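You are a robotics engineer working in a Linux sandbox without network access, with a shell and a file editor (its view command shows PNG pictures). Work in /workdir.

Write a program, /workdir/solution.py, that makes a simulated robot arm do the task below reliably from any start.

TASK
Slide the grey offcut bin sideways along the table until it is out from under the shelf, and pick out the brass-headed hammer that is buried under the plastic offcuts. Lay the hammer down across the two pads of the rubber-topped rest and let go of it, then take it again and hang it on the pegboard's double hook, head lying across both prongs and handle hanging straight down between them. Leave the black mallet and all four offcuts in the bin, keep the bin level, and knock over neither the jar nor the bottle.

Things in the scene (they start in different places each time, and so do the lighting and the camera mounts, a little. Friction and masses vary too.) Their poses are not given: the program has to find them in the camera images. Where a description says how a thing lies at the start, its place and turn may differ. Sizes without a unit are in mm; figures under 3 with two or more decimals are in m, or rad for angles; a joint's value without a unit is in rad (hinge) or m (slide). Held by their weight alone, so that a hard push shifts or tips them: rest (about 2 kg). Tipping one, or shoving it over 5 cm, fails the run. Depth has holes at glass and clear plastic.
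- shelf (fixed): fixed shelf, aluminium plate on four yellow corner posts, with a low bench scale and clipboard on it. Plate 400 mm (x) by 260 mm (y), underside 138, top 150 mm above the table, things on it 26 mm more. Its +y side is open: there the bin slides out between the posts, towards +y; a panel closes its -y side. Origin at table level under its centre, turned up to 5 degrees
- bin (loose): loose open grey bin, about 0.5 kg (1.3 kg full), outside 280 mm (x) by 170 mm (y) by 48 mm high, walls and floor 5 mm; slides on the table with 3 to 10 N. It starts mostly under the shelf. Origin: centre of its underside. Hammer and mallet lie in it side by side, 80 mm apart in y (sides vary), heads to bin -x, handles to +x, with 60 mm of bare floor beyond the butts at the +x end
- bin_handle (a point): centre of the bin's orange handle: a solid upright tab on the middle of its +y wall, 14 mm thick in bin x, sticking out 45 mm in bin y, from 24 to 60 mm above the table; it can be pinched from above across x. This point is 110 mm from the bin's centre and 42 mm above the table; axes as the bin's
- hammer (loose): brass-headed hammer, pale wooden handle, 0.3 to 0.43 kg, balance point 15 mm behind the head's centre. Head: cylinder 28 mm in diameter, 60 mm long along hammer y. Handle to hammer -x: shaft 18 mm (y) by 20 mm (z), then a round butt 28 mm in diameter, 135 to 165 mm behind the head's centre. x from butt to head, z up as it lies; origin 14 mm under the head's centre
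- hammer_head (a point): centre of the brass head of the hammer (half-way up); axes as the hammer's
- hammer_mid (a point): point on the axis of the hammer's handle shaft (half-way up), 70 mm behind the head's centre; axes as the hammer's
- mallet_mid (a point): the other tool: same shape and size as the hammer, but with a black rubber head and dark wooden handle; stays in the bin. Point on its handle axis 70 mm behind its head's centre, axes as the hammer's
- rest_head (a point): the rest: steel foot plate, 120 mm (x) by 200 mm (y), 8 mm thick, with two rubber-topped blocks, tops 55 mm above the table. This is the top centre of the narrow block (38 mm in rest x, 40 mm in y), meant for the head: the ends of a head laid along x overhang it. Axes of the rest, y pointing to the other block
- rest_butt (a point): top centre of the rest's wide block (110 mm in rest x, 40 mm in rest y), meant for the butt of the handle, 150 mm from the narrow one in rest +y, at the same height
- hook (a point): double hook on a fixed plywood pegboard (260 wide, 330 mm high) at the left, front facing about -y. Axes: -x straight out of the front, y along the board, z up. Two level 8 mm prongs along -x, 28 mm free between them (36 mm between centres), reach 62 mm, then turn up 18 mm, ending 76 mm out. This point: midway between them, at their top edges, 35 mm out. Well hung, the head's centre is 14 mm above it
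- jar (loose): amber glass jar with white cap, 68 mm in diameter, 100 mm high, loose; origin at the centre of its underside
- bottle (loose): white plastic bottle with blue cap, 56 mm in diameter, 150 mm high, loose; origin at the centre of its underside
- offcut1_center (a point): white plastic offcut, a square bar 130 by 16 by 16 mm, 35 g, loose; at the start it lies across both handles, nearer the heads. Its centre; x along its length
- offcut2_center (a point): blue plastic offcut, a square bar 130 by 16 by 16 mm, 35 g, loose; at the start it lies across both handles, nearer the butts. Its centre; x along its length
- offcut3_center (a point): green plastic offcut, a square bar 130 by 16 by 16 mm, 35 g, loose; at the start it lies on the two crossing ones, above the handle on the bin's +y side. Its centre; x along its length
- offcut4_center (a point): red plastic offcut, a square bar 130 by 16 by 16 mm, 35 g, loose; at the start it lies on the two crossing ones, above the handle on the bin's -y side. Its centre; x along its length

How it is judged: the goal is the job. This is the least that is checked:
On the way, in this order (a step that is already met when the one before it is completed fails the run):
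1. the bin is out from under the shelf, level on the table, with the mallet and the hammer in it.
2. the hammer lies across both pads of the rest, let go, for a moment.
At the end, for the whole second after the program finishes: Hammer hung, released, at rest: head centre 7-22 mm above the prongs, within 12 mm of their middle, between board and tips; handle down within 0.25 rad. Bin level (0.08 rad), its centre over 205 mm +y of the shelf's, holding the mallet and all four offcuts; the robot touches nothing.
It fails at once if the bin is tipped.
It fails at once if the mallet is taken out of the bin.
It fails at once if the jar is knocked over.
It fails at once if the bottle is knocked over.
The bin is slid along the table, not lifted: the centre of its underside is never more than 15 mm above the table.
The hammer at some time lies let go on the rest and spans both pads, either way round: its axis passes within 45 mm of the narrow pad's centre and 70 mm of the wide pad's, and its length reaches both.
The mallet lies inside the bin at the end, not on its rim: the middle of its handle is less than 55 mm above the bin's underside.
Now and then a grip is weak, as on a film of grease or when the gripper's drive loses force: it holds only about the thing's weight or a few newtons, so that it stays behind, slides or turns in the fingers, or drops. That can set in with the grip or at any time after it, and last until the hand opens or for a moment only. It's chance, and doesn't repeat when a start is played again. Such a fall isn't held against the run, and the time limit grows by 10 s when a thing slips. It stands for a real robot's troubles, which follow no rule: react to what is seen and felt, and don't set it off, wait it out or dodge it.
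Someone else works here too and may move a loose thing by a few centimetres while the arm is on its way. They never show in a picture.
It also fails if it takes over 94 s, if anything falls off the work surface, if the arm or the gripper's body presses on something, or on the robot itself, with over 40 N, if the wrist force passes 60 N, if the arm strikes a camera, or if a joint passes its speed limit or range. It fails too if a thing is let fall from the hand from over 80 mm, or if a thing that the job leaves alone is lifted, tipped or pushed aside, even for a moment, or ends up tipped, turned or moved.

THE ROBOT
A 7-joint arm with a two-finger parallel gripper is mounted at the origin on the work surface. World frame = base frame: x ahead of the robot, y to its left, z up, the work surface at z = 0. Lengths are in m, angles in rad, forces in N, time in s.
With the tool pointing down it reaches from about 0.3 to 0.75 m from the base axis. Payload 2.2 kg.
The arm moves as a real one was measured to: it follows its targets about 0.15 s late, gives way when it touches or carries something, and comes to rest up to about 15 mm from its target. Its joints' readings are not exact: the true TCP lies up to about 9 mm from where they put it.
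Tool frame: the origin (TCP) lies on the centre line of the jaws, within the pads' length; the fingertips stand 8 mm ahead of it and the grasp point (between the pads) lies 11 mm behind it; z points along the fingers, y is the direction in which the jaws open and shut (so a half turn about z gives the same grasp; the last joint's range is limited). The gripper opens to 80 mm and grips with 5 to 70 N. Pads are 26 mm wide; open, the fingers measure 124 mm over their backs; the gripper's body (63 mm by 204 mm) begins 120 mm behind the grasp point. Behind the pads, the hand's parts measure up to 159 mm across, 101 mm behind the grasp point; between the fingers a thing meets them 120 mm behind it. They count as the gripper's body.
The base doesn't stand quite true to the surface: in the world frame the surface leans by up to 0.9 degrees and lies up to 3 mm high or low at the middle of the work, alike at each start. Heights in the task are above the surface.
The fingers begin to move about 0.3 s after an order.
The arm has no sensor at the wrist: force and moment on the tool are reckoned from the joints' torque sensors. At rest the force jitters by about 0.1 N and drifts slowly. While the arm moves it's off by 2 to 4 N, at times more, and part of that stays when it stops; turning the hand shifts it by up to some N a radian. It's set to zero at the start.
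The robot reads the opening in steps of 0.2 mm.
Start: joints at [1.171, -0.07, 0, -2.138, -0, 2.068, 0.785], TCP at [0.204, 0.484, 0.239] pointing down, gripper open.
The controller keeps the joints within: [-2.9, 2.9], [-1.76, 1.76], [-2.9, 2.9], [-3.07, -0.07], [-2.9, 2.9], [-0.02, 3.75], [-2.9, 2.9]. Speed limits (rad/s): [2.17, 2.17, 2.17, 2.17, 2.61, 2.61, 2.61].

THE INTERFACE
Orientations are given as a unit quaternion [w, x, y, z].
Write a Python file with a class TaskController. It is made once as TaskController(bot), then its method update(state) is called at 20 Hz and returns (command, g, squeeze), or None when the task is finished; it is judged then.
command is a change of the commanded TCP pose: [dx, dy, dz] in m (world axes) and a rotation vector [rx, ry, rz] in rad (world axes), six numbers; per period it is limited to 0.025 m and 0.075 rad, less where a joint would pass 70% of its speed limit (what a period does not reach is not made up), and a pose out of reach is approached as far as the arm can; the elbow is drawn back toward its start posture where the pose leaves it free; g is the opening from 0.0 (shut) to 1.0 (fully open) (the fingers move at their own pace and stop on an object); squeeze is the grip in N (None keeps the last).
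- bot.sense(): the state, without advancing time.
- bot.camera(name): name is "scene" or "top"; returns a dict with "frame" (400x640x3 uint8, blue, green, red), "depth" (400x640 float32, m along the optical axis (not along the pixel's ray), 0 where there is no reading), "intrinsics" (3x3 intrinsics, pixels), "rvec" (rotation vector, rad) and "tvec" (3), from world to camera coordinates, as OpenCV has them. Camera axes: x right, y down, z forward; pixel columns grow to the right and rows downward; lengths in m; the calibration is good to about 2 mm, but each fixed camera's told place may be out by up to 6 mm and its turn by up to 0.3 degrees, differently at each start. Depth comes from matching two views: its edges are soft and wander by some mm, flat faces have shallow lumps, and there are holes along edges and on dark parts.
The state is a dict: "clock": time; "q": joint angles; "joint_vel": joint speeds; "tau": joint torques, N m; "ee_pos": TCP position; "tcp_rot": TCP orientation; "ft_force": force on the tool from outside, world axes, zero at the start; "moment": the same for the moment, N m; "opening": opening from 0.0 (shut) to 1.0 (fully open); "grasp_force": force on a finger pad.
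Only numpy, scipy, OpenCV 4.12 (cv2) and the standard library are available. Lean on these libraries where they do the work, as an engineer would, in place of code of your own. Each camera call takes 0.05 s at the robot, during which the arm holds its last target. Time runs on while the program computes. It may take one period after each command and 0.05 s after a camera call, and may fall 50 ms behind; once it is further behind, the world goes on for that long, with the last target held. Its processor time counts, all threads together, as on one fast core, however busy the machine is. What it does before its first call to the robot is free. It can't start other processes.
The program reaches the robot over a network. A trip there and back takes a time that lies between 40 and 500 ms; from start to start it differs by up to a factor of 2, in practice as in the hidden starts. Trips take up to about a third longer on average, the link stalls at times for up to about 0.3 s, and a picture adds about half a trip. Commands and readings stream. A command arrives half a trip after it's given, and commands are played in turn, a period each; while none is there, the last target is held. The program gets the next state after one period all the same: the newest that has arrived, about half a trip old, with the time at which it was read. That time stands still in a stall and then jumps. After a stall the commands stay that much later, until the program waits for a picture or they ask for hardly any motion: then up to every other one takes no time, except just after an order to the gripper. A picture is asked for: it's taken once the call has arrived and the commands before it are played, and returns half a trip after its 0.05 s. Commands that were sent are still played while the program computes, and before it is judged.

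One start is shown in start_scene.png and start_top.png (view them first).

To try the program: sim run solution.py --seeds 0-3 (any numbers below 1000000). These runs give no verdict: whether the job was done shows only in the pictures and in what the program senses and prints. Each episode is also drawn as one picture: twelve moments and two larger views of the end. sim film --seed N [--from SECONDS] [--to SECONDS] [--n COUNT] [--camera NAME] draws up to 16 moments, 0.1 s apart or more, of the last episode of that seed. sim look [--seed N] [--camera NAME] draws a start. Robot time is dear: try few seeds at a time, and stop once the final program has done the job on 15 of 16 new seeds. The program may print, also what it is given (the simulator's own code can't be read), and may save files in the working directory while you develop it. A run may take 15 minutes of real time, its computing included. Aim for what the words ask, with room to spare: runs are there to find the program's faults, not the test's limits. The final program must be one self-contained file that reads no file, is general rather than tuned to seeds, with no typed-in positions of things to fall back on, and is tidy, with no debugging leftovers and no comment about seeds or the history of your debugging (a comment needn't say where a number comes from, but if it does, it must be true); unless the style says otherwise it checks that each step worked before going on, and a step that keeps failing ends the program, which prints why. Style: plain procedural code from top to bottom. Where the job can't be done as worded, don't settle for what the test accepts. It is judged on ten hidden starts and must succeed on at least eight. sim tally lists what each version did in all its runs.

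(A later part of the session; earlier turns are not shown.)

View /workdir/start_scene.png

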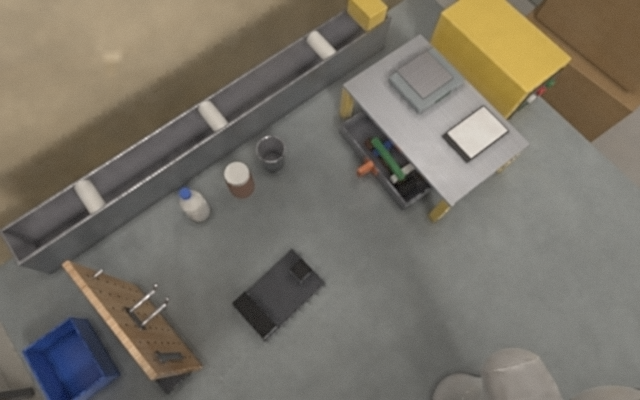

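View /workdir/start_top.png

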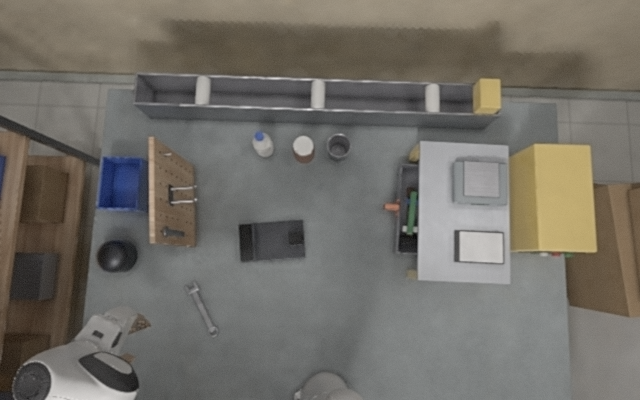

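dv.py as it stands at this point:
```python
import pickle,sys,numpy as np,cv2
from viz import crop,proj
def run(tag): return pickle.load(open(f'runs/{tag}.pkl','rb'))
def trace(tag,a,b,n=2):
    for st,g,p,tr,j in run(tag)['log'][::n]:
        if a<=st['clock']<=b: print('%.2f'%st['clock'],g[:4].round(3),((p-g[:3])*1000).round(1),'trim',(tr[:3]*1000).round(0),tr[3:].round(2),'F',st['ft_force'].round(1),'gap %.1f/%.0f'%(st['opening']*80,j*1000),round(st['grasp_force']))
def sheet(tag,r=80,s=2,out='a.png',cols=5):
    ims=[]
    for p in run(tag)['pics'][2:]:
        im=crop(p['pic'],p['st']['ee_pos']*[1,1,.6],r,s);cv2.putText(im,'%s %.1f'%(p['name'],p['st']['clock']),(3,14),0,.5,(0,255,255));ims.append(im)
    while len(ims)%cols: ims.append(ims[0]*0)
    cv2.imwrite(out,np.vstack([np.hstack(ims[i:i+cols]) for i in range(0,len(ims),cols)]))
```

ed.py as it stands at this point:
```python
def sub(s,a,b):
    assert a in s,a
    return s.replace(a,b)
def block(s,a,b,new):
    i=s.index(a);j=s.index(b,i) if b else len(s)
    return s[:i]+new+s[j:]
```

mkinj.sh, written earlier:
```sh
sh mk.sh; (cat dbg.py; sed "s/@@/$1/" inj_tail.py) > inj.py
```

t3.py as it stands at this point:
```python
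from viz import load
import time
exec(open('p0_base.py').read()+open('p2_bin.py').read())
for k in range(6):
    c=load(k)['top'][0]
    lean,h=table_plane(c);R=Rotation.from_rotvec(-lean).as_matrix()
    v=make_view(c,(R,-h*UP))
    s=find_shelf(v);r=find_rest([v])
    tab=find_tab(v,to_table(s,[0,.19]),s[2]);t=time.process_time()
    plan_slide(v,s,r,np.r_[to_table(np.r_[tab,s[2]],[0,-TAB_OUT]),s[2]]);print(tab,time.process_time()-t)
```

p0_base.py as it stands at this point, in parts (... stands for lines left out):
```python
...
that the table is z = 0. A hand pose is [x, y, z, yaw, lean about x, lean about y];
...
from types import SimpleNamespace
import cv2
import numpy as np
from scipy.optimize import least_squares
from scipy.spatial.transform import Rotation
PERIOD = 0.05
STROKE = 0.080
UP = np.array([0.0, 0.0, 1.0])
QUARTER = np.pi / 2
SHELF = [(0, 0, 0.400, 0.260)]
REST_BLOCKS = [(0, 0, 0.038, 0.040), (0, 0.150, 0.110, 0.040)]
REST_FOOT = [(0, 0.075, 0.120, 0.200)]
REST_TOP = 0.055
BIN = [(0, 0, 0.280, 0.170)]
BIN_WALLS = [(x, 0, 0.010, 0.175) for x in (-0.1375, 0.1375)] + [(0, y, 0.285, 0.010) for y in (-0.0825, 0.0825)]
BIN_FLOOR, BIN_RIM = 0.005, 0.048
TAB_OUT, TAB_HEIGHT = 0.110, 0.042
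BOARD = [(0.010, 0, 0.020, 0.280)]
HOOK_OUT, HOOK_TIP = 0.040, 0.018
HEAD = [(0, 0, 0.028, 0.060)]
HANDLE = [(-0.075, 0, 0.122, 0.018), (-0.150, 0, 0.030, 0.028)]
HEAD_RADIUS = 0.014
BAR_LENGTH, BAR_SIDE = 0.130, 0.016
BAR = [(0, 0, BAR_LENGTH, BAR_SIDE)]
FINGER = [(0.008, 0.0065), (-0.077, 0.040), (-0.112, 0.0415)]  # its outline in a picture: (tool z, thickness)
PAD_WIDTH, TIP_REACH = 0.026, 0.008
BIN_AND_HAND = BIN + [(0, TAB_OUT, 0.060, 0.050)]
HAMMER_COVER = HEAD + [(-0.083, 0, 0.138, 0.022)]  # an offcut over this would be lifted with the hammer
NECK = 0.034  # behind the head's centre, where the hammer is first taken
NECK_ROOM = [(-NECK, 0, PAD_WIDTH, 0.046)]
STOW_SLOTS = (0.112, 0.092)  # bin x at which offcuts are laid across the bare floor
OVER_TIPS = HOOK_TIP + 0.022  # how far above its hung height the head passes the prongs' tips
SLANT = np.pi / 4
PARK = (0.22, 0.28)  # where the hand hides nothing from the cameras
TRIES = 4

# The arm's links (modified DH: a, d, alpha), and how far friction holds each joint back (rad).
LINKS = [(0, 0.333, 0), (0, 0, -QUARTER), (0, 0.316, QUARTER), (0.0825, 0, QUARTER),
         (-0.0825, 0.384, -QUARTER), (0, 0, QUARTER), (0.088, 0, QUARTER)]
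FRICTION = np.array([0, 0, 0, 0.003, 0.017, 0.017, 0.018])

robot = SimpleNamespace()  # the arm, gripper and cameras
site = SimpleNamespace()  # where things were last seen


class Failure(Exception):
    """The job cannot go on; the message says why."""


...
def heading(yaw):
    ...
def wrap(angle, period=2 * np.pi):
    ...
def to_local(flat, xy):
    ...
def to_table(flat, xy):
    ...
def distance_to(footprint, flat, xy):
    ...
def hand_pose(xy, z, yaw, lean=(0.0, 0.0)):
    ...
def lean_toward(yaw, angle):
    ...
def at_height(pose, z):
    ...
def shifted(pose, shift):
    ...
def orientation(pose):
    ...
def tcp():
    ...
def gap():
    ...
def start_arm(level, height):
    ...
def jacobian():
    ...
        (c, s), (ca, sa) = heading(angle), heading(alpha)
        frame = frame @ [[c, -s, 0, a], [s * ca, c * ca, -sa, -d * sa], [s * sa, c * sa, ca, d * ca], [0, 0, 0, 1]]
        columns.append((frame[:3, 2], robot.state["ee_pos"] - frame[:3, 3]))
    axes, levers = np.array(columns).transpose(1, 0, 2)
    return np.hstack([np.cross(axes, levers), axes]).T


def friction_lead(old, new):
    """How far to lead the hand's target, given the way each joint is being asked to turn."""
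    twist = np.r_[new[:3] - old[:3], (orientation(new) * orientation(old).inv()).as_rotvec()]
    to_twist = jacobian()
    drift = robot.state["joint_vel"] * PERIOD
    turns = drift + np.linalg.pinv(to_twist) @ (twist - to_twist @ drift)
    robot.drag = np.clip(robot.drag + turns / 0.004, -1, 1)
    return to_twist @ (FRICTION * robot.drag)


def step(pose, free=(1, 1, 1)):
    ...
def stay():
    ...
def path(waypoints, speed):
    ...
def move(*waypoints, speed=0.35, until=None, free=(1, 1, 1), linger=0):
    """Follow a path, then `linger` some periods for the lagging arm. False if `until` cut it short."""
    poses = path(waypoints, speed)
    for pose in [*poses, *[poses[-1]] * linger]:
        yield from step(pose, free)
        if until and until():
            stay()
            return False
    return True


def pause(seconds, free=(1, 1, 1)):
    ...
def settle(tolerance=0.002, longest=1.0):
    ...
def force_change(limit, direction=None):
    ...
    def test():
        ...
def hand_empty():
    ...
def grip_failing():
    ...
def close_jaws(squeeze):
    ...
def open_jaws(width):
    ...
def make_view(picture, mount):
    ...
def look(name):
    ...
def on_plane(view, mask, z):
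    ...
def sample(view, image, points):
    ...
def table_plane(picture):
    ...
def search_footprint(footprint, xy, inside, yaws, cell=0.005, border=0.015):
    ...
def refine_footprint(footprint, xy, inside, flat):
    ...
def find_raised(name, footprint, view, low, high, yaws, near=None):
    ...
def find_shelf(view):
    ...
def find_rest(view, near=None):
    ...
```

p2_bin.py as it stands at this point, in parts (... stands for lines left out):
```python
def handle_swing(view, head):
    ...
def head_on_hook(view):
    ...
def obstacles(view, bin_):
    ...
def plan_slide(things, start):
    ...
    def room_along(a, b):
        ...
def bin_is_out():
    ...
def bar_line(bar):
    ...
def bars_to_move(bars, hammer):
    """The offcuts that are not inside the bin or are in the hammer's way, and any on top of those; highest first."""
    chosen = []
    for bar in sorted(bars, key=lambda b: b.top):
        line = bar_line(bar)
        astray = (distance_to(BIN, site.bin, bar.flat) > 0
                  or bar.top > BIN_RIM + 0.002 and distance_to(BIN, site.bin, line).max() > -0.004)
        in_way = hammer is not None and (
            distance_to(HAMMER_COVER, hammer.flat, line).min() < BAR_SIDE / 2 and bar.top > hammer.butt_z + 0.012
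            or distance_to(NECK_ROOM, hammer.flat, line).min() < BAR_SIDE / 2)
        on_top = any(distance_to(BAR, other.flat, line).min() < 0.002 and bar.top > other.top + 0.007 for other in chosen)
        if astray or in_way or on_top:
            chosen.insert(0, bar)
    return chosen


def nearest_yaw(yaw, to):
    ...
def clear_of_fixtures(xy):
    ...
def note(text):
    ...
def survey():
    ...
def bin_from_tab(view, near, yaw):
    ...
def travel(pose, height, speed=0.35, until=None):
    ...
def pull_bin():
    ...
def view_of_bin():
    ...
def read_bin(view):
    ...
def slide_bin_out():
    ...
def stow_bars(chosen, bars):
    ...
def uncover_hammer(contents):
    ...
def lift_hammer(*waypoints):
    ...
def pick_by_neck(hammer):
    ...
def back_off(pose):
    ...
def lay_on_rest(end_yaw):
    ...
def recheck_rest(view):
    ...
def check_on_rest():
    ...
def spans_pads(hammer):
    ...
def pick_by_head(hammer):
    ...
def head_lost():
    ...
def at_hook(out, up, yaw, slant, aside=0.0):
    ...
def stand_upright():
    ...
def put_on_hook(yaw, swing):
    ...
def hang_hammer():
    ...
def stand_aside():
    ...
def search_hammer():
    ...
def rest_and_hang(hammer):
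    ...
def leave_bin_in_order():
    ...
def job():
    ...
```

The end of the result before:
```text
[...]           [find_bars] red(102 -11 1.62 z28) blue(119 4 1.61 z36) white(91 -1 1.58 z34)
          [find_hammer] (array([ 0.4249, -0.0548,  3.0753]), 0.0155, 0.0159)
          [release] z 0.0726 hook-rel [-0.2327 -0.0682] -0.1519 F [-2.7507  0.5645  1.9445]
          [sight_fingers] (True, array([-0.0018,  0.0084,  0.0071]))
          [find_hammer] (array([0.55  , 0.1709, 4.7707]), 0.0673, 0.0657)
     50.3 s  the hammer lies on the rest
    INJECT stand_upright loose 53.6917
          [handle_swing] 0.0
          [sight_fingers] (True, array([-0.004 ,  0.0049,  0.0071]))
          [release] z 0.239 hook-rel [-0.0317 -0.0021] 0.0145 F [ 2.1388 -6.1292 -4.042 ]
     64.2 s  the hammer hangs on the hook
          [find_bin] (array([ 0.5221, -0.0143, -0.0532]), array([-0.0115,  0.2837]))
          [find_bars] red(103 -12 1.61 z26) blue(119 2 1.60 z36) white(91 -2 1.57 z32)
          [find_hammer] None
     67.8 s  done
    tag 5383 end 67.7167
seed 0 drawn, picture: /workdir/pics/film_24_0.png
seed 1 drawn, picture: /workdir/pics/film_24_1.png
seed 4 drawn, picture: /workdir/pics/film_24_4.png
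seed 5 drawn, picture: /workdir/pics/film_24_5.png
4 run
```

```bash
cd /workdir; python3 -c "
from dv import *
d=run('8702');ims=[]
for p in d['pics'][6:]:
    c=[.5,.03,.04] if p['st']['clock']<86 else [.6,.36,.25]
    im=crop(p['pic'],c,70,2.3);cv2.putText(im,'%s %.1f'%(p['name'],p['st']['clock']),(3,14),0,.5,(0,255,255));ims.append(im)
while len(ims)%5: ims.append(ims[0]*0)
cv2.imwrite('a.png',np.vstack([np.hstack(ims[i:i+5]) for i in range(0,len(ims),5)]))
trace('8702',86.5,99,4);trace('8880',61,63.3,2)"; sim film --seed 0 --from 84 --to 100 --n 12
```

View /workdir/a.png

```text
86.55 [0.529 0.086 0.079 1.567] [ 0.6  4.1 10.7] trim [ 11. -25. -14.] [ 0.08 -0.13  0.15] F [-1.6 -0.6  2.5] gap 79.9/80 0
86.75 [0.529 0.094 0.071 1.567] [ 0.4  5.5 13.8] trim [ 11. -25. -17.] [ 0.08 -0.13  0.15] F [-3.2 -0.8  3.7] gap 79.9/80 0
86.95 [0.529 0.095 0.07  1.567] [-1.4 13.4  1.7] trim [ 11. -25. -20.] [ 0.08 -0.13  0.15] F [-2.7 -0.6  3.2] gap 79.9/80 0
87.15 [0.529 0.095 0.07  1.567] [-2.1 15.9 -6.9] trim [ 11. -25. -20.] [ 0.08 -0.13  0.15] F [-1.6 -0.3  2.1] gap 79.9/0 0
87.35 [0.529 0.095 0.07  1.567] [-1.7 15.2 -7.7] trim [ 11. -25. -20.] [ 0.08 -0.13  0.15] F [-2.6 -0.1  2.1] gap 79.9/0 0
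87.55 [0.529 0.095 0.07  1.567] [-1.5 15.5 -7.8] trim [ 11. -25. -20.] [ 0.08 -0.13  0.15] F [-2.4 -0.8  2.1] gap 75.3/0 0
87.75 [0.529 0.095 0.07  1.567] [-0.3 15.1 -7.9] trim [ 11. -25. -20.] [ 0.08 -0.13  0.15] F [-3.  -2.3  4.1] gap 56.4/0 47
87.95 [0.529 0.095 0.074 1.567] [ -0.3  15.1 -12.4] trim [ 12. -25. -19.] [ 0.08 -0.12  0.15] F [-3.  -1.8  3.5] gap 55.1/0 70
88.15 [0.529 0.095 0.1   1.567] [ -0.3  15.5 -37.8] trim [ 12. -25. -18.] [ 0.08 -0.12  0.15] F [-2.3 -2.9  2.4] gap 55.1/0 70
88.35 [0.529 0.095 0.125 1.567] [ -0.8  19.6 -55.6] trim [ 12. -25. -18.] [ 0.08 -0.12  0.15] F [-3.1  0.2 -2.5] gap 55.1/0 70
88.55 [0.53  0.094 0.132 1.567] [  2.8  21.2 -29.1] trim [ 11. -25. -18.] [ 0.08 -0.12  0.15] F [-2.  -0.2 -0.2] gap 55.1/0 70
88.75 [0.53  0.082 0.16  1.567] [  2.1  32.6 -39.2] trim [ 10. -25. -18.] [ 0.08 -0.12  0.15] F [-1.2 -0.5 -0.7] gap 55.1/0 70
88.95 [0.53  0.064 0.2   1.567] [ -0.7  43.8 -72. ] trim [ 10. -25. -19.] [ 0.09 -0.12  0.15] F [-3.1  1.3 -3.5] gap 55.1/0 70
89.15 [0.533 0.061 0.225 1.436] [  0.5  26.6 -54.1] trim [  9. -25. -20.] [ 0.09 -0.12  0.15] F [-2.  -1.4 -0.4] gap 55.1/0 70
89.35 [0.539 0.072 0.236 1.176] [ -7.    3.7 -26. ] trim [  8. -25. -18.] [ 0.09 -0.12  0.15] F [-2.4 -0.  -0.3] gap 55.1/0 70
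89.55 [0.545 0.083 0.247 0.916] [-13.    1.9 -24.9] trim [ 10. -25. -14.] [ 0.09 -0.12  0.15] F [-1.6 -0.7 -1.5] gap 55.1/0 70
89.75 [0.551 0.094 0.257 0.656] [-13.4   3.9 -21.1] trim [ 12. -25. -10.] [ 0.09 -0.12  0.15] F [-0.3  0.2 -1.8] gap 55.1/0 70
89.95 [0.557 0.105 0.268 0.396] [-11.    2.8 -16. ] trim [ 15. -25.  -7.] [ 0.09 -0.12  0.15] F [-1.2 -0.9 -1.4] gap 55.1/0 70
90.15 [0.563 0.117 0.278 0.136] [ -7.7   3.1 -13. ] trim [ 17. -25.  -4.] [ 0.09 -0.11  0.15] F [ 0.4 -1.3 -0.3] gap 55.1/0 70
90.35 [ 0.569  0.131  0.283 -0.124] [-4.7 -0.  -4.6] trim [ 18. -25.  -2.] [ 0.09 -0.11  0.15] F [ 1.7 -2.6 -2.5] gap 55.1/0 70
90.55 [ 0.574  0.149  0.283 -0.384] [-2.  -5.7  5.1] trim [ 19. -25.  -3.] [ 0.09 -0.11  0.15] F [ 2.4 -2.5 -3.5] gap 55.1/0 70
90.75 [ 0.58   0.167  0.283 -0.644] [ 1.6 -9.6  7. ] trim [ 18. -25.  -5.] [ 0.09 -0.11  0.15] F [ 2.9 -4.4 -3.5] gap 55.1/0 70
90.95 [ 0.586  0.184  0.283 -0.904] [-1.4 -8.7  4.2] trim [ 17. -25.  -7.] [ 0.09 -0.11  0.14] F [ 1.9 -4.3 -4.7] gap 55.1/0 70
91.15 [ 0.591  0.202  0.283 -1.164] [-4.6 -8.2  0.8] trim [ 17. -25.  -7.] [ 0.09 -0.11  0.14] F [ 1.6 -3.9 -5.4] gap 55.1/0 70
91.35 [ 0.597  0.22   0.283 -1.424] [-5.  -8.  -0.7] trim [ 18. -25.  -7.] [ 0.09 -0.11  0.14] F [ 1.7 -5.4 -6.1] gap 55.1/0 70
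91.55 [ 0.6    0.228  0.283 -1.551] [-1.6  0.6 -0.4] trim [ 18. -25.  -7.] [ 0.08 -0.11  0.14] F [ 1.4 -6.7 -6.5] gap 55.1/0 70
91.75 [ 0.6    0.228  0.283 -1.551] [ 3.2 13.9 -0.3] trim [ 18. -25.  -7.] [ 0.07 -0.12  0.14] F [ 0.1 -5.7 -8.1] gap 55.1/0 70
92.10 [ 0.599  0.243  0.283 -1.551] [ 6.4 -0.8 -1. ] trim [ 16. -25.  -7.] [ 0.05 -0.13  0.13] F [-0.1 -5.  -7.7] gap 55.1/0 70
92.30 [ 0.599  0.273  0.283 -1.551] [  8.7 -22.9  -0.4] trim [ 13. -25.  -6.] [ 0.02 -0.14  0.12] F [-0.5 -6.1 -7.3] gap 55.1/0 70
92.50 [ 0.598  0.302  0.283 -1.551] [  8.7 -18.6   2.1] trim [ 11. -25.  -7.] [-0.01 -0.15  0.12] F [ 0.1 -6.1 -6.9] gap 55.1/0 70
92.70 [ 0.598  0.313  0.283 -1.551] [4.9 4.2 3.2] trim [ 10. -25.  -7.] [-0.03 -0.15  0.11] F [-1.5 -6.2 -7.5] gap 55.1/0 70
92.90 [ 0.598  0.313  0.283 -1.551] [ 3.4 22.8  4.4] trim [  8. -25.  -9.] [-0.05 -0.15  0.11] F [-0.8 -5.3 -5.8] gap 55.1/0 70
93.10 [ 0.598  0.313  0.283 -1.551] [ 2.8 21.7  3.1] trim [  7. -25. -10.] [-0.06 -0.15  0.11] F [-0.4 -7.  -7.2] gap 55.1/0 70
93.30 [ 0.598  0.313  0.283 -1.551] [ 1.2 20.3  1.3] trim [  6. -25. -11.] [-0.07 -0.15  0.11] F [ 0.3 -6.4 -7.2] gap 55.1/0 70
93.50 [ 0.598  0.313  0.283 -1.551] [ 0.2 21.  -0.1] trim [  6. -25. -11.] [-0.08 -0.15  0.11] F [-1.2 -5.4 -6.8] gap 55.1/0 70
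93.70 [ 0.598  0.313  0.283 -1.551] [-0.3 21.  -0.4] trim [  6. -25. -11.] [-0.09 -0.15  0.11] F [-1.  -6.5 -6.6] gap 55.1/0 70
94.05 [ 0.598  0.32   0.283 -1.551] [-0.4 13.7 -0.5] trim [  6. -25. -11.] [-0.09 -0.15  0.11] F [-0.6 -6.4 -5.8] gap 55.1/0 70
94.25 [ 0.598  0.323  0.283 -1.551] [-0.4 13.5 -0.2] trim [  6. -25. -11.] [-0.09 -0.15  0.12] F [ 0.2 -6.4 -6.4] gap 55.1/0 70
94.45 [ 0.598  0.323  0.283 -1.551] [-2.1 21.7  0.4] trim [  7. -25. -11.] [-0.1  -0.15  0.12] F [-1.  -6.3 -5.9] gap 55.1/0 70
94.65 [ 0.598  0.323  0.283 -1.551] [-1.9 20.9  0. ] trim [  7. -25. -11.] [-0.1  -0.15  0.12] F [-0.5 -6.4 -6.6] gap 55.1/0 70
94.85 [ 0.598  0.323  0.283 -1.551] [-1.8 20.  -0.5] trim [  8. -25. -11.] [-0.1  -0.15  0.12] F [-0.8 -5.2 -6.6] gap 55.1/0 70
95.05 [ 0.598  0.324  0.283 -1.551] [-1.9 19.4 -0.8] trim [  9. -25. -11.] [-0.1  -0.15  0.12] F [-0.7 -5.3 -6.5] gap 55.1/0 70
95.25 [ 0.598  0.332  0.283 -1.551] [-1.2 10.8 -0.2] trim [ 10. -25. -10.] [-0.1  -0.15  0.12] F [-1.1 -5.9 -7.3] gap 55.1/0 70
95.45 [ 0.597  0.344  0.283 -1.551] [-1.1  2.4  1.4] trim [ 10. -25. -11.] [-0.1  -0.15  0.12] F [-0.7 -6.4 -6.5] gap 55.1/0 70
95.65 [ 0.597  0.356  0.283 -1.551] [-0.3  0.   2.7] trim [ 10. -25. -11.] [-0.1  -0.15  0.12] F [ 0.8 -7.7 -7.1] gap 55.1/0 70
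95.85 [ 0.597  0.368  0.283 -1.551] [-0.2  0.2  2.8] trim [ 10. -25. -13.] [-0.1  -0.15  0.13] F [ 1.  -6.9 -6.6] gap 55.1/0 70
96.05 [ 0.597  0.38   0.283 -1.551] [-0.1 -0.7  1.1] trim [ 10. -25. -13.] [-0.1  -0.15  0.13] F [ 0.7 -7.1 -6.4] gap 55.1/0 70
96.25 [ 0.597  0.388  0.283 -1.551] [-0.1  3.2 -0.4] trim [ 10. -25. -13.] [-0.1  -0.15  0.13] F [ 1.2 -8.3 -6.3] gap 55.1/0 70
96.45 [ 0.597  0.388  0.283 -1.551] [-0.3 12.1 -1.6] trim [ 10. -25. -13.] [-0.1  -0.15  0.13] F [ 0.6 -6.  -6.8] gap 55.1/0 70
96.65 [ 0.597  0.388  0.278 -1.551] [-0.2 14.1  2.8] trim [ 10. -25. -13.] [-0.1  -0.15  0.13] F [-1.5 -5.8 -6.2] gap 55.1/0 70
96.85 [ 0.597  0.388  0.268 -1.551] [-0.3 14.1 11.4] trim [ 10. -25. -13.] [-0.1  -0.15  0.13] F [ 0.4 -5.6 -5.6] gap 55.1/0 70
97.05 [ 0.597  0.388  0.258 -1.551] [ 0.  14.1 11.4] trim [ 10. -25. -13.] [-0.1  -0.15  0.13] F [ 1.9 -7.4 -4.1] gap 55.1/0 70
97.25 [ 0.597  0.388  0.248 -1.551] [-0.  14.8  9.5] trim [ 10. -25. -13.] [-0.1  -0.15  0.13] F [ 0.3 -6.9 -6.4] gap 55.1/0 70
97.45 [ 0.597  0.388  0.238 -1.551] [-0.3 14.7  9.4] trim [ 10. -25. -13.] [-0.1  -0.15  0.13] F [ 0.3 -4.5 -4.9] gap 55.1/0 70
97.65 [ 0.597  0.388  0.228 -1.551] [-0.6 13.9  8.7] trim [ 11. -25. -13.] [-0.1  -0.15  0.13] F [-0.1 -6.4 -6. ] gap 55.1/0 70
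97.85 [ 0.597  0.388  0.22  -1.551] [-1.  13.6  6.2] trim [ 11. -25. -13.] [-0.1  -0.15  0.13] F [-0.5 -5.6 -6. ] gap 55.1/0 70
98.05 [ 0.597  0.388  0.219 -1.551] [-0.3 15.   3.2] trim [ 11. -25. -13.] [-0.1  -0.15  0.13] F [-0.3 -6.7 -2. ] gap 55.1/0 70
98.25 [ 0.597  0.388  0.222 -1.551] [-0.  15.4  0.1] trim [ 11. -25. -13.] [-0.09 -0.15  0.13] F [-0.1 -7.1 -1.3] gap 55.1/0 70
98.45 [ 0.597  0.388  0.239 -1.551] [ -0.1  15.6 -16.9] trim [ 11. -25. -14.] [-0.09 -0.15  0.13] F [ 1.  -7.3 -2.2] gap 55.1/0 70
98.65 [ 0.597  0.388  0.259 -1.551] [ -1.2  17.5 -35.5] trim [ 12. -25. -14.] [-0.09 -0.15  0.12] F [ 1.2 -5.7 -7.6] gap 55.1/0 70
98.85 [ 0.597  0.388  0.278 -1.551] [  1.3  18.5 -37.2] trim [ 11. -25. -14.] [-0.08 -0.15  0.12] F [-1.  -6.  -7.3] gap 55.1/0 70
61.03 [0.482 0.147 0.091 1.551] [ 3.2 -2.9  5.7] trim [ 7. -4.  4.] [ 0.01 -0.02 -0.  ] F [ 1.  -0.4 -3.8] gap 15.5/0 70
61.13 [0.482 0.147 0.087 1.551] [ 3.  -3.4  9.5] trim [ 6. -3.  4.] [ 0.01 -0.02 -0.  ] F [ 0.8  0.1 -3.8] gap 15.5/0 70
61.23 [0.482 0.147 0.082 1.551] [ 2.3 -2.8 13.5] trim [ 6. -2.  4.] [ 0.01 -0.02 -0.  ] F [ 1.   0.6 -3.4] gap 15.5/0 70
61.33 [0.482 0.147 0.077 1.551] [ 1.5 -2.1 16.3] trim [ 5. -2.  4.] [ 0.01 -0.02 -0.  ] F [ 1.1 -0.3 -3.1] gap 15.5/0 70
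61.43 [0.482 0.147 0.072 1.551] [ 1.2 -1.3 17.4] trim [ 5. -2.  4.] [ 0.01 -0.02 -0.  ] F [ 0.8 -0.1 -2. ] gap 15.5/0 70
61.53 [0.482 0.147 0.067 1.551] [ 1.2 -0.6 17. ] trim [ 5. -2.  4.] [ 0.01 -0.02 -0.  ] F [ 1.2 -2.1 -2.8] gap 15.5/0 70
61.63 [0.482 0.147 0.062 1.551] [ 1.3 -0.  16.2] trim [ 5. -2.  4.] [ 0.01 -0.02 -0.  ] F [ 2.2 -0.  -1.7] gap 15.5/0 70
61.73 [0.482 0.147 0.057 1.551] [ 1.5  0.4 15.8] trim [ 4. -2.  4.] [ 0.01 -0.02 -0.  ] F [ 2.5 -0.4 -2.2] gap 15.5/0 70
61.83 [0.482 0.147 0.053 1.551] [ 1.6  0.7 14.5] trim [ 4. -2.  4.] [ 0.01 -0.02 -0.  ] F [ 1.8 -1.1 -2.9] gap 15.5/0 70
61.93 [0.484 0.147 0.065 1.551] [ 0.1 -0.   0.2] trim [ 4. -2.  4.] [ 0.01 -0.02 -0.  ] F [-0.4  1.3  5.3] gap 15.5/80 70
62.03 [0.484 0.147 0.065 1.551] [ 0.1 -0.   0.1] trim [ 4. -2.  4.] [ 0.01 -0.02 -0.  ] F [-1.3  0.3  9.9] gap 15.5/80 70
62.13 [0.484 0.147 0.065 1.551] [ 0.4 -0.   0.7] trim [ 4. -2.  4.] [ 0.01 -0.02 -0.  ] F [ 0.8  0.3 -0.7] gap 15.5/80 70
62.23 [0.484 0.147 0.065 1.551] [0.4 0.  0.7] trim [ 4. -2.  4.] [ 0.01 -0.02 -0.  ] F [ 1.2  0.  -0.9] gap 15.5/80 70
62.33 [0.484 0.147 0.065 1.551] [0.9 0.1 0.8] trim [ 4. -2.  4.] [ 0.01 -0.02 -0.  ] F [ 1.2  0.4 -0. ] gap 19.5/80 0
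62.43 [0.484 0.147 0.073 1.551] [ 1.8  0.6 -6.3] trim [ 4. -2.  4.] [ 0.   -0.02 -0.  ] F [ 1.  -0.1 -0.2] gap 28.6/80 0
62.53 [0.484 0.147 0.09  1.551] [  1.9   1.  -23.6] trim [ 3. -2.  4.] [ 0.   -0.02 -0.  ] F [ 1.3 -0.5  0.1] gap 38.4/80 0
62.63 [0.483 0.143 0.108 1.551] [  2.1   5.2 -41.4] trim [ 3. -2.  4.] [ 0.   -0.02 -0.01] F [ 1.3 -0.8 -0.4] gap 48.3/80 0
62.73 [0.483 0.134 0.117 1.551] [  3.3  15.  -45.8] trim [ 3. -2.  4.] [-0.   -0.02 -0.01] F [ 0.7 -0.1 -1.9] gap 58.2/80 0
62.83 [0.483 0.121 0.118 1.551] [  6.5  28.3 -32.6] trim [ 2. -1.  4.] [ 0.   -0.02 -0.01] F [ 1.4  2.  -0.3] gap 68.2/80 0
62.93 [0.482 0.108 0.12  1.551] [ 11.2  38.1 -14.4] trim [ 1. -1.  5.] [ 0.   -0.02 -0.01] F [1.7 3.5 1. ] gap 77.5/80 0
63.03 [0.481 0.094 0.122 1.551] [15.5 39.2 -2.2] trim [-1. -1.  5.] [ 0.   -0.02 -0.01] F [2.7 1.1 2.3] gap 79.7/80 0
63.13 [0.481 0.081 0.123 1.551] [12.8 33.4 -2. ] trim [-2. -1.  5.] [ 0.   -0.02 -0.01] F [1.8 1.  0.6] gap 79.9/80 0
63.23 [0.481 0.072 0.124 1.551] [ 7.3 26.4 -5.7] trim [-3. -1.  5.] [ 0.   -0.02 -0.01] F [ 1.8  1.  -0.9] gap 79.9/80 0
picture: /workdir/pics/part_0_0.png
```

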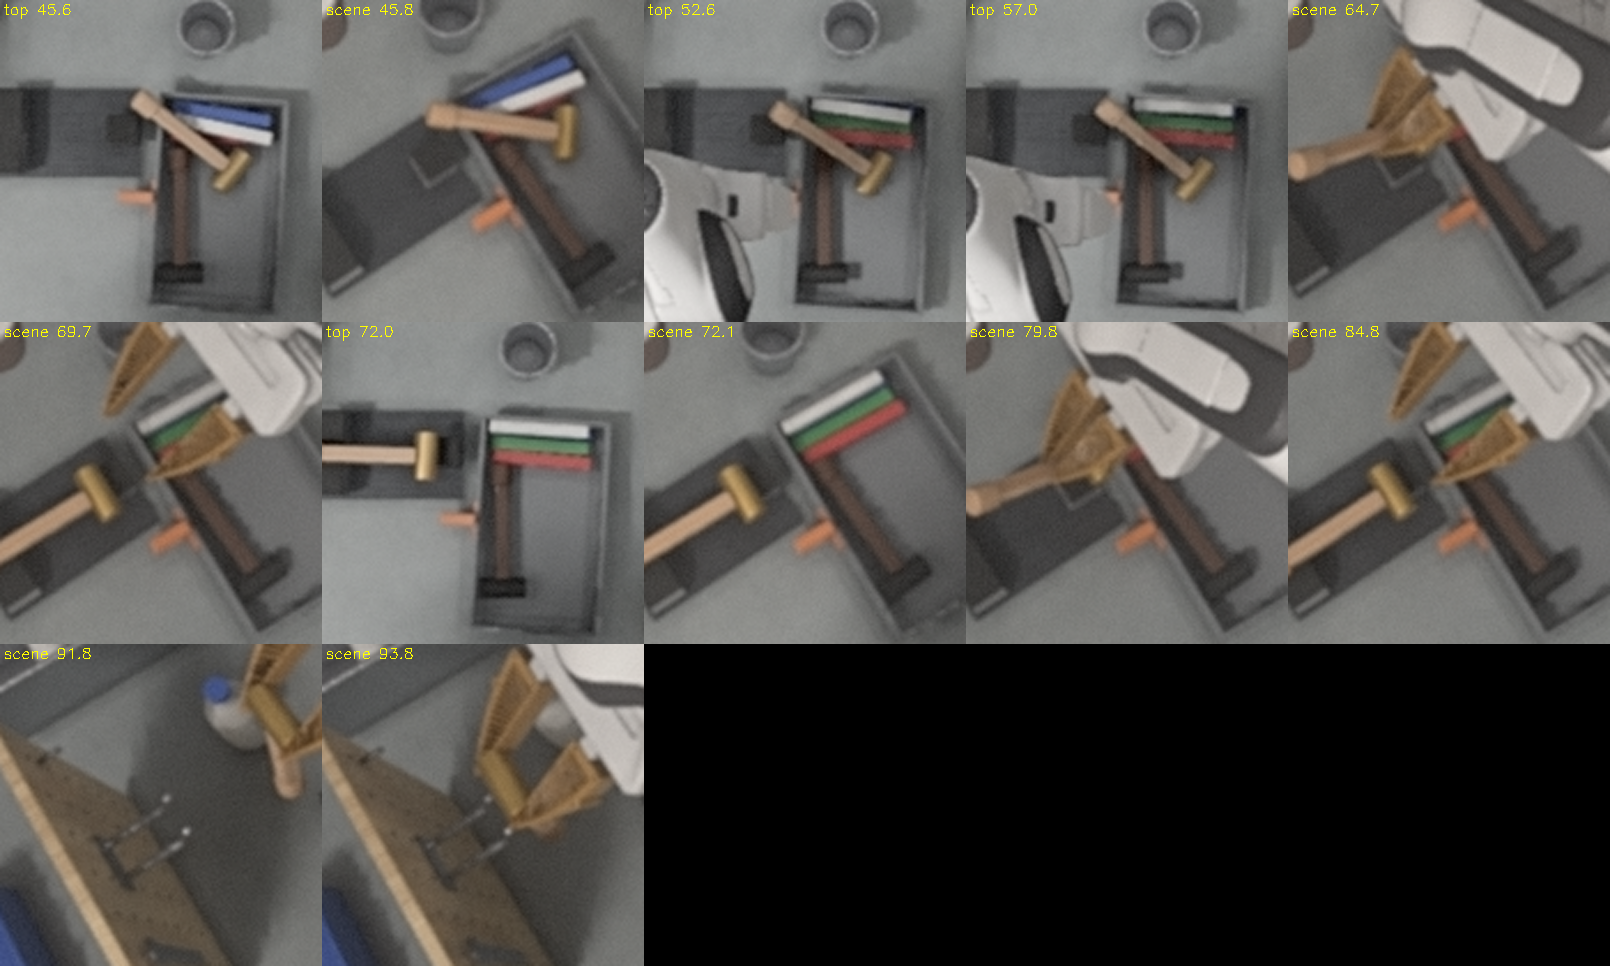

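```bash
cd /workdir; python3 - <<'E'
from ed import *
s=open('p0_base.py').read()
s=sub(s,"FRICTION = np.array([0, 0, 0, 0.003, 0.017, 0.017, 0.018])\n","FRICTION = np.array([0, 0, 0, 0.003, 0.017, 0.017, 0.018])\nJOINT_SPEEDS = 0.58 * np.array([2.17] * 4 + [2.61] * 3)  # above 70% of the limits the controller drops motion\n")
s=block(s,"def friction_lead(","def stay(",'''def joint_turns(old, new):
    """What the joints must turn in one period between two hand poses, with the elbow's own drift."""
    twist = np.r_[new[:3] - old[:3], (orientation(new) * orientation(old).inv()).as_rotvec()]
    to_twist, drift = jacobian(), robot.state["joint_vel"] * PERIOD
    return drift + np.linalg.pinv(to_twist) @ (twist - to_twist @ drift)


def step(pose, free=(1, 1, 1)):
    """Command one period. The target leads by the joints' friction; a trim on the `free` axes takes out the rest."""
    robot.goal = pose
    robot.trail = robot.trail[1:] + [shifted(pose, -robot.offset)]
    due, motion = np.mean(robot.trail[:3], axis=0), robot.trail[3] - robot.trail[0]
    position, turn = tcp()
    if np.linalg.norm(robot.state["ft_force"]) < 20:  # never wind up against an obstacle
        miss = due[:3] - (position - robot.offset)
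        miss -= motion[:3] * (miss @ motion[:3]) / (motion[:3] @ motion[:3] + 0.002 ** 2)  # that part is mostly lag
        twist = (orientation(due) * turn.inv()).as_rotvec()
        robot.trim[:3] += 0.10 * miss * free / (1 + (np.linalg.norm(motion[:3]) / 0.03) ** 2)
        robot.trim[3:] += 0.05 * twist * min(free) / (1 + (np.linalg.norm(motion[3:]) / 0.03) ** 2)
        robot.trim = np.clip(robot.trim, -TRIM_LIMITS, TRIM_LIMITS)
    robot.drag = np.clip(robot.drag + np.clip(joint_turns(*robot.trail[-2:]) / 0.004, -1, 1), -1, 1)

    lead = robot.trim + jacobian() @ (FRICTION * robot.drag)
    shift = robot.trail[-1][:3] + lead[:3] - robot.sent[0]
    spin = (Rotation.from_rotvec(lead[3:]) * orientation(pose) * robot.sent[1].inv()).as_rotvec()
    shift /= max(1, np.linalg.norm(shift) / 0.0245)
    spin /= max(1, np.linalg.norm(spin) / 0.074)
    robot.sent = (robot.sent[0] + shift, Rotation.from_rotvec(spin) * robot.sent[1])
    yield np.r_[robot.level.apply(shift), robot.level.apply(spin)], robot.jaws / STROKE, robot.squeeze


''')
s=sub(s,"\nrobot = SimpleNamespace()","TRIM_LIMITS = np.array([0.10] * 3 + [0.5] * 3)\n\nrobot = SimpleNamespace()")
s=block(s,"    poses = path(waypoints, speed)","        if until and",'''    poses = path(waypoints, speed)
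    poses = np.vstack([robot.goal, poses, *[poses[-1]] * linger])
    progress, last = 0.0, len(poses) - 1
    while progress < last:
        i = int(progress)
        overspeed = max(abs(joint_turns(poses[i], poses[i + 1])) / (JOINT_SPEEDS * PERIOD))
        progress = min(progress + 1 / max(overspeed, 1), last)
        yield from step(np.array([np.interp(progress, np.arange(last + 1), c) for c in poses.T]), free)
''')
open('p0_base.py','w').write(s)
s=open('p2_bin.py').read()
s=block(s,"        in_way = hammer is not None","        on_top =",'''        in_way = False
        if hammer is not None:
            axis = np.interp(to_local(hammer.flat, line)[:, 0], [-0.150, 0], [hammer.butt_z, hammer.head_z])
            over = (distance_to(HAMMER_COVER, hammer.flat, line) < BAR_SIDE / 2) & (bar.top > axis + 0.013)
            beside = (distance_to(NECK_ROOM, hammer.flat, line) < BAR_SIDE / 2) & (bar.top > axis - 0.004)
            under = (distance_to(HANDLE, hammer.flat, line) < 0) & (bar.top < axis)
            in_way = (over | beside).any()
            if under.any():
                continue
''')
open('p2_bin.py','w').write(s)
E
python3 -c "
from dv import *
for st,g,p,tr,j in run('8702')['log'][::16]:
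  if st['clock']>42 and st['clock']<80: print('%.1f'%st['clock'],g.round(2),(tr[:3]*1000).round(),tr[3:].round(2),st['q'].round(1))"
cat >> inj_tail.py <<'E'
_su=stand_upright
def stand_upright():
    if FAULTS['%04d'%(abs(PICS[0]['pic']['tvec'][0]*1e6)%1e4)][3]=='swung':
        g=robot.goal.copy();g[1]-=.03;g[2]=.28;yield from move(g);g=g.copy();g[3]-=np.pi;yield from move(g)
    return (yield from _su())
E
sh mkinj.sh "{'8702':('lay_on_rest',0.5,0.3,'drop'),'5398':('put_on_hook',0.8,0.3,'drop'),'8601':('none',0,0,'swung'),'5146':('lay_on_rest',1.2,0.3,'drop')}"; sim run inj.py --seeds 0,2,3,6 | grep -v "find_rest\|offcut moved\|find_bin"
```

```text
42.3 [ 0.37 -0.08  0.12 -0.09  0.01 -0.  ] [-2. -2. -3.] [-0.   -0.01  0.  ] [-0.2 -0.2 -0.1 -2.8 -0.   2.5  0.7]
43.1 [ 0.47  0.01  0.12  0.86  0.35 -0.  ] [-3. -2.  0.] [-0.   -0.01  0.  ] [-0.  -0.2 -0.1 -2.6  0.3  2.4 -0.1]
43.9 [ 0.5   0.05  0.18  1.51  0.58 -0.  ] [-9. -6. -2.] [ 0.01 -0.03  0.04] [ 0.   0.1 -0.1 -2.3  0.7  2.2 -1.3]
44.7 [ 0.35  0.17  0.27  1.51  0.27 -0.  ] [-9. -5. -1.] [ 0.01 -0.03  0.03] [-0.  -0.4  0.  -2.4  0.5  2.  -1. ]
45.5 [0.22 0.28 0.27 1.51 0.   0.  ] [-7. -3.  1.] [ 0.   -0.03  0.02] [ 0.3 -0.8  0.5 -2.7  0.4  1.9 -0.2]
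46.7 [0.35 0.14 0.19 1.44 0.   0.  ] [-3.  1. -0.] [ 0.01 -0.    0.01] [ 0.3 -0.7  0.2 -2.7  0.1  2.1 -0.2]
47.5 [ 0.52 -0.05  0.09  1.35  0.    0.  ] [-2.  3. -2.] [ 0.01  0.01 -0.  ] [ 0.1 -0.1 -0.1 -2.5 -0.   2.4 -0.6]
48.3 [ 0.53 -0.06  0.03  1.34  0.    0.  ] [-0.  1. -3.] [ 0.01  0.01 -0.  ] [ 0.   0.3 -0.1 -2.3  0.   2.5 -0.7]
49.1 [ 0.53 -0.06  0.03  1.34  0.    0.  ] [ 0.  1. -3.] [ 0.01  0.01 -0.  ] [-0.   0.3 -0.1 -2.3  0.1  2.6 -0.7]
49.9 [ 0.55 -0.05  0.07  1.52  0.    0.  ] [-4. -1.  0.] [0.01 0.01 0.  ] [-0.   0.2 -0.1 -2.2  0.   2.5 -0.8]
50.7 [ 0.55 -0.05  0.05  1.52  0.    0.  ] [-1. -2.  0.] [0.01 0.01 0.  ] [-0.1  0.3 -0.  -2.2  0.   2.5 -0.9]
51.5 [ 0.51  0.01  0.16  0.99 -0.05  0.  ] [ 1. -6.  7.] [ 0.01  0.   -0.  ] [-0.1  0.1 -0.  -2.1  0.   2.3 -0.8]
52.3 [ 0.44  0.12  0.16 -0.01 -0.15  0.01] [-3. -9.  4.] [ 0.01  0.   -0.01] [ 0.1 -0.1  0.1 -2.4 -0.1  2.3  0.5]
53.5 [ 0.47  0.06  0.13  0.46 -0.1   0.01] [-5. -6.  1.] [ 0.    0.   -0.02] [ 0.1 -0.2  0.2 -2.5 -0.1  2.3  1.1]
54.3 [ 0.53 -0.07  0.08  1.43 -0.    0.  ] [ 1. -2. -3.] [ 0.    0.   -0.02] [ 0.   0.1 -0.1 -2.4 -0.   2.5 -0.3]
55.1 [ 0.53 -0.07  0.02  1.46  0.    0.  ] [ 2. -1. -5.] [ 0.   -0.    0.01] [-0.1  0.3 -0.1 -2.3  0.   2.6 -0.8]
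55.9 [ 0.5  -0.01  0.16  1.   -0.04  0.  ] [-1. -3. -3.] [ 0.01 -0.    0.01] [-0.1  0.  -0.  -2.3  0.   2.3 -0.7]
56.7 [ 0.43  0.12  0.16 -0.   -0.14  0.01] [-5. -5.  1.] [ 0. -0.  0.] [ 0.1 -0.1  0.2 -2.4 -0.1  2.3  0.7]
57.7 [ 0.45  0.04  0.13  0.41  0.06 -0.1 ] [-5. -5.  3.] [ 0. -0. -0.] [ 0.1 -0.2  0.1 -2.5 -0.1  2.3  1. ]
58.5 [ 0.48 -0.05  0.07  0.89  0.27 -0.22] [  2. -11.  -0.] [ 0.01 -0.02  0.04] [ 0.1 -0.2 -0.3 -2.7  0.3  2.7 -0.3]
59.3 [ 0.48 -0.05  0.06  0.89  0.27 -0.22] [ 13. -25. -14.] [ 0.04 -0.06  0.15] [ 0.2  0.  -0.3 -2.6  0.7  2.7 -0.8]
60.1 [ 0.49 -0.04  0.03  0.89  0.27 -0.22] [ 12. -25. -20.] [ 0.05 -0.07  0.15] [ 0.1  0.1 -0.2 -2.5  0.9  2.8 -1. ]
60.9 [ 0.49 -0.04  0.03  0.89  0.27 -0.22] [ 12. -25. -21.] [ 0.05 -0.07  0.15] [-0.   0.2 -0.1 -2.5  0.9  2.8 -1. ]
61.7 [ 0.47 -0.06  0.08  0.89  0.27 -0.22] [ 12. -25. -22.] [ 0.05 -0.08  0.15] [-0.1  0.1 -0.1 -2.6  0.8  2.7 -0.9]
62.5 [ 0.46 -0.08  0.2   0.94  0.3  -0.2 ] [  9. -25. -23.] [ 0.06 -0.08  0.15] [-0.2 -0.3 -0.1 -2.6  0.5  2.4 -0.7]
63.3 [ 0.54  0.08  0.18  1.56  0.6  -0.01] [ 16. -25. -15.] [ 0.06 -0.08  0.15] [-0.  -0.1 -0.1 -2.4  0.6  2.2 -1. ]
64.1 [ 0.54  0.09  0.13  1.57  0.6  -0.  ] [ 15. -25.  -7.] [ 0.08 -0.08  0.15] [-0.   0.2 -0.  -2.2  0.8  2.2 -1.3]
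65.0 [ 0.54  0.09  0.12  1.57  0.4  -0.  ] [  3. -25.  -2.] [ 0.1  -0.08  0.15] [-0.1  0.2 -0.  -2.2  0.8  2.2 -1.3]
65.8 [0.54 0.11 0.09 1.57 0.   0.  ] [ 13. -25. -10.] [ 0.08 -0.05  0.15] [ 0.1  0.1  0.1 -2.3  0.   2.6 -0.5]
66.6 [0.54 0.11 0.07 1.57 0.   0.  ] [ 10. -25. -10.] [ 0.07 -0.03  0.15] [ 0.2  0.2  0.1 -2.3 -0.   2.6 -0.5]
67.4 [0.54 0.13 0.06 1.57 0.   0.  ] [ 12. -25. -10.] [ 0.07 -0.03  0.15] [ 0.2  0.2  0.1 -2.3 -0.   2.6 -0.5]
68.2 [ 0.54  0.09  0.12  1.57  0.36 -0.  ] [ 11. -25. -11.] [ 0.06 -0.01  0.15] [ 0.2  0.2  0.  -2.2  0.   2.5 -0.5]
69.0 [ 0.54  0.04  0.12  1.57  0.79 -0.  ] [ 16. -25.  -8.] [ 0.08 -0.03  0.15] [-0.2  0.3 -0.  -2.1  0.8  2.  -1.4]
70.0 [ 0.54  0.03  0.15  1.57  0.79 -0.  ] [ 11. -25.  -8.] [ 0.1  -0.1   0.15] [-0.3  0.3  0.  -2.1  0.8  2.  -1.5]
70.8 [ 0.42  0.13  0.27  1.57  0.49 -0.  ] [  9. -25.  -9.] [ 0.1  -0.11  0.15] [-0.3 -0.1  0.1 -2.2  0.7  1.8 -1.3]
71.6 [ 0.22  0.28  0.27  1.57  0.   -0.  ] [  3. -25. -10.] [ 0.09 -0.11  0.15] [ 0.1 -0.9  0.6 -2.7  0.6  2.  -0.5]
72.9 [0.33 0.23 0.23 1.56 0.   0.  ] [  3. -25. -11.] [ 0.08 -0.02  0.15] [ 0.3 -0.8  0.6 -2.6  0.3  2.  -0.1]
73.7 [0.53 0.13 0.16 1.54 0.   0.  ] [  2. -25. -13.] [0.08 0.05 0.15] [ 0.1 -0.1  0.2 -2.4  0.   2.3 -0.4]
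74.5 [0.53 0.13 0.1  1.54 0.   0.  ] [  9. -25. -13.] [0.08 0.04 0.15] [ 0.1  0.2  0.2 -2.2 -0.   2.4 -0.4]
75.3 [0.53 0.13 0.08 1.54 0.   0.  ] [ 12. -25. -11.] [0.08 0.03 0.15] [ 0.1  0.2  0.1 -2.2 -0.   2.4 -0.4]
76.1 [0.53 0.13 0.07 1.54 0.   0.  ] [ 12. -25. -12.] [0.08 0.03 0.15] [ 0.2  0.3  0.1 -2.2 -0.   2.5 -0.4]
76.9 [0.53 0.12 0.09 1.54 0.   0.  ] [ 11. -25. -15.] [0.08 0.03 0.15] [ 0.2  0.3  0.1 -2.2 -0.   2.5 -0.4]
77.7 [0.53 0.12 0.19 1.54 0.   0.  ] [  8. -25. -16.] [0.08 0.03 0.15] [ 0.2  0.1  0.1 -2.2 -0.   2.3 -0.4]
78.5 [ 0.54  0.09  0.15  1.57  0.6  -0.  ] [  7. -25. -11.] [0.09 0.03 0.15] [ 0.1  0.1 -0.1 -2.2  0.5  2.1 -1. ]
79.3 [ 0.54  0.09  0.13  1.57  0.6  -0.  ] [ 16. -25.  -9.] [ 0.1  -0.05  0.15] [-0.   0.2 -0.1 -2.1  0.7  2.1 -1.3]
seed 0: ran (72.61 s, 0.88 s of it while the program computed)
  peaks (forces smoothed over 0.04 s; joint_speed as a share of its limit): {'wrist_N': 16.15, 'joint_speed': 0.74}
  printed:
          [find_hook] (array([0.5958, 0.429 , 1.5904]), np.float64(0.2285))
          [sight_fingers] (True, array([-0.0005,  0.0069,  0.0057]))
          [find_bars] red(-16 -38 -0.09 z57) green(-23 45 0.06 z58) blue(18 1 1.59 z37) white(-62 -4 1.52 z43)
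          [find_hammer] (array([ 0.3459, -0.0808,  3.0235]), 0.0185, 0.0216)
      9.5 s  the bin is out
          [find_bars] blue(88 2 1.58 z33) white(117 3 1.59 z31)
          [find_hammer] (array([ 0.3472, -0.083 ,  3.023 ]), 0.0148, 0.0196)
    INJECT lay_on_rest drop 36.8667
     37.8 s  the hammer slipped from the fingers
          [find_bars] blue(98 -3 1.38 z34) white(123 -1 1.56 z36)
          [find_hammer] (array([ 0.4776, -0.0708,  4.0111]), 0.0171, 0.062)
          [release] z 0.0657 hook-rel [-0.3127  0.0609] -0.1628 F [-5.3075  0.1556  9.2596]
          [sight_fingers] (True, array([0.0017, 0.0061, 0.0054]))
          [find_hammer] (array([0.5394, 0.0804, 4.7193]), 0.0659, 0.066)
     52.9 s  the hammer lies on the rest
          [handle_swing] 0.0
          [sight_fingers] (True, array([0.001 , 0.0054, 0.0054]))
          [release] z 0.2327 hook-rel [-0.0316 -0.002 ] 0.0042 F [-0.8305 -7.6804  1.3906]
     67.2 s  the hammer hangs on the hook
          [find_bars] red(90 5 1.57 z19) blue(99 -2 1.39 z34) white(123 3 1.58 z34)
          [find_hammer] None
     71.2 s  done
    tag 8702 end 71.05
seed 2: ran (66.98 s, 1.09 s of it while the program computed)
  peaks (forces smoothed over 0.04 s; joint_speed as a share of its limit): {'wrist_N': 38.58, 'joint_speed': 0.73}; upsets: ['rest was moved 19 mm at 8.4 s']
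  printed:
          [find_hook] (array([0.4778, 0.3774, 1.6908]), np.float64(0.2305))
          [sight_fingers] (True, array([0.0021, 0.007 , 0.0087]))
          [find_bars] red(-29 -44 0.05 z58) green(-17 39 -0.09 z59) blue(18 10 1.51 z41) white(-65 -2 1.55 z42)
          [find_hammer] (array([ 0.4583, -0.1268,  3.0325]), 0.019, 0.0267)
      9.4 s  the bin is out
          [find_bars] blue(89 -2 1.57 z35) white(116 4 1.59 z35)
          [find_hammer] (array([ 0.4644, -0.1273,  3.0396]), 0.0173, 0.019)
     39.4 s  the rest has been moved
          [release] z 0.0684 hook-rel [-0.2749 -0.0079] -0.1621 F [-3.1377  0.0736  5.0233]
          [sight_fingers] (True, array([0.0065, 0.0055, 0.0073]))
     44.2 s  the rest has been moved
          [find_hammer] (array([0.5193, 0.0703, 4.7079]), 0.0666, 0.0659)
     44.2 s  the hammer lies on the rest
          [handle_swing] 0.0
    INJECT put_on_hook drop 51.7083
          [sight_fingers] (True, array([0.0031, 0.0092, 0.0073]))
     53.3 s  the hammer slipped from the fingers
          [release] z 0.2855 hook-rel [-0.105  0.   ] 0.055 F [-1.6413 -0.0334 -1.512 ]
          [find_bars] blue(89 -3 1.56 z34) white(117 1 1.59 z33)
          [find_hammer] None
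          [find_hammer] None
          [find_hammer] (array([ 0.7617, -0.2409,  0.8815]), 0.0803, 0.0803)
     61.1 s  the fingers met something above the hammer
          [find_bars] blue(90 -1 1.57 z35) white(117 5 1.60 z36)
          [find_hammer] None
          [find_hammer] None
          [find_hammer] None
    Stopped at 65.0 s: cannot find the hammer
    tag 5398 end 65.05
seed 3: ran (69.23 s, 0.76 s of it while the program computed)
  peaks (forces smoothed over 0.04 s; joint_speed as a share of its limit): {'wrist_N': 18.46, 'joint_speed': 0.75}
  printed:
          [find_hook] (array([0.5857, 0.4391, 1.679 ]), np.float64(0.2275))
          [sight_fingers] (True, array([-0.005 ,  0.0008,  0.0095]))
          [find_bars] red(-16 -43 0.04 z59) green(-16 39 -0.10 z56) blue(23 -5 1.62 z37) white(-63 2 1.57 z44)
          [find_hammer] (array([ 0.3539, -0.1552,  3.1805]), 0.0206, 0.0181)
      8.8 s  the bin is out
          [find_bars] blue(86 3 1.61 z35) white(118 1 1.59 z33)
          [find_hammer] (array([ 0.3565, -0.1547,  3.1815]), 0.0192, 0.017)
          [release] z 0.0713 hook-rel [-0.2639  0.029 ] -0.1562 F [-2.5614 -0.9005  2.997 ]
          [sight_fingers] (True, array([-0.0007, -0.001 ,  0.0076]))
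          [find_hammer] (array([0.5839, 0.1387, 4.6438]), 0.0677, 0.067)
     42.8 s  the hammer lies on the rest
          [handle_swing] 1.5293352207342301
     53.3 s  the hammer has turned in the fingers; turning back
          [sight_fingers] (True, array([-0.0026,  0.0008,  0.0076]))
          [release] z 0.2351 hook-rel [-0.0312 -0.0028] 0.0076 F [-0.5437 -2.8462 -3.1235]
     63.7 s  the hammer hangs on the hook
          [find_bars] blue(87 2 1.59 z34) white(119 -1 1.57 z33)
          [find_hammer] None
     67.8 s  done
    tag 8601 end 67.675
seed 6: ran (65.09 s, 1.19 s of it while the program computed)
  peaks (forces smoothed over 0.04 s; joint_speed as a share of its limit): {'wrist_N': 16.37, 'joint_speed': 0.74}
  printed:
          [find_hook] (array([0.447 , 0.4226, 1.5249]), np.float64(0.2275))
          [sight_fingers] (True, array([-0.007 ,  0.0001,  0.0058]))
          [find_bars] red(-19 -41 0.00 z55) green(-21 35 -0.07 z56) blue(16 -7 1.61 z40) white(-66 4 1.60 z40)
          [find_hammer] (array([ 0.3726, -0.13  ,  3.1511]), 0.0183, 0.019)
      9.4 s  the bin is out
          [find_bars] blue(114 1 1.59 z36) white(87 1 1.59 z35)
          [find_hammer] (array([ 0.3777, -0.1296,  3.1709]), 0.0203, 0.0188)
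    INJECT lay_on_rest drop 37.8083
     40.9 s  the hammer slipped from the fingers
          [find_bars] blue(114 2 1.58 z37) white(87 2 1.60 z35)
          [find_hammer] (array([0.5135, 0.0766, 5.1228]), 0.0124, 0.0124)
          [find_hammer] (array([0.5142, 0.076 , 5.0879]), 0.0124, 0.0388)
     47.2 s  the fingers met something above the hammer
     50.3 s  the rest has been moved
          [find_bars] blue(115 -1 1.56 z35) white(88 0 1.59 z36)
          [find_hammer] (array([0.5128, 0.0764, 5.1067]), 0.0113, 0.0113)
          [find_hammer] (array([0.5137, 0.076 , 5.0818]), 0.0112, 0.0383)
     54.0 s  the fingers met something above the hammer
          [find_bars] blue(113 2 1.58 z35) white(86 1 1.59 z35)
          [find_hammer] (array([0.5131, 0.0763, 5.074 ]), 0.0134, 0.0134)
          [find_hammer] (array([0.5135, 0.0755, 5.0533]), 0.0133, 0.0399)
     60.6 s  the fingers met something above the hammer
          [find_bars] blue(114 2 1.58 z36) white(87 3 1.57 z35)
          [find_hammer] (array([0.5138, 0.0765, 5.0692]), 0.0119, 0.0119)
          [find_hammer] (array([0.5152, 0.0761, 5.0521]), 0.0118, 0.0395)
    Stopped at 63.3 s: cannot get the hammer onto the hook
    tag 5146 end 63.3333
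seed 0 drawn, picture: /workdir/pics/film_28_0.png
seed 2 drawn, picture: /workdir/pics/film_28_2.png
seed 3 drawn, picture: /workdir/pics/film_28_3.png
seed 6 drawn, picture: /workdir/pics/film_28_6.png
4 run
```

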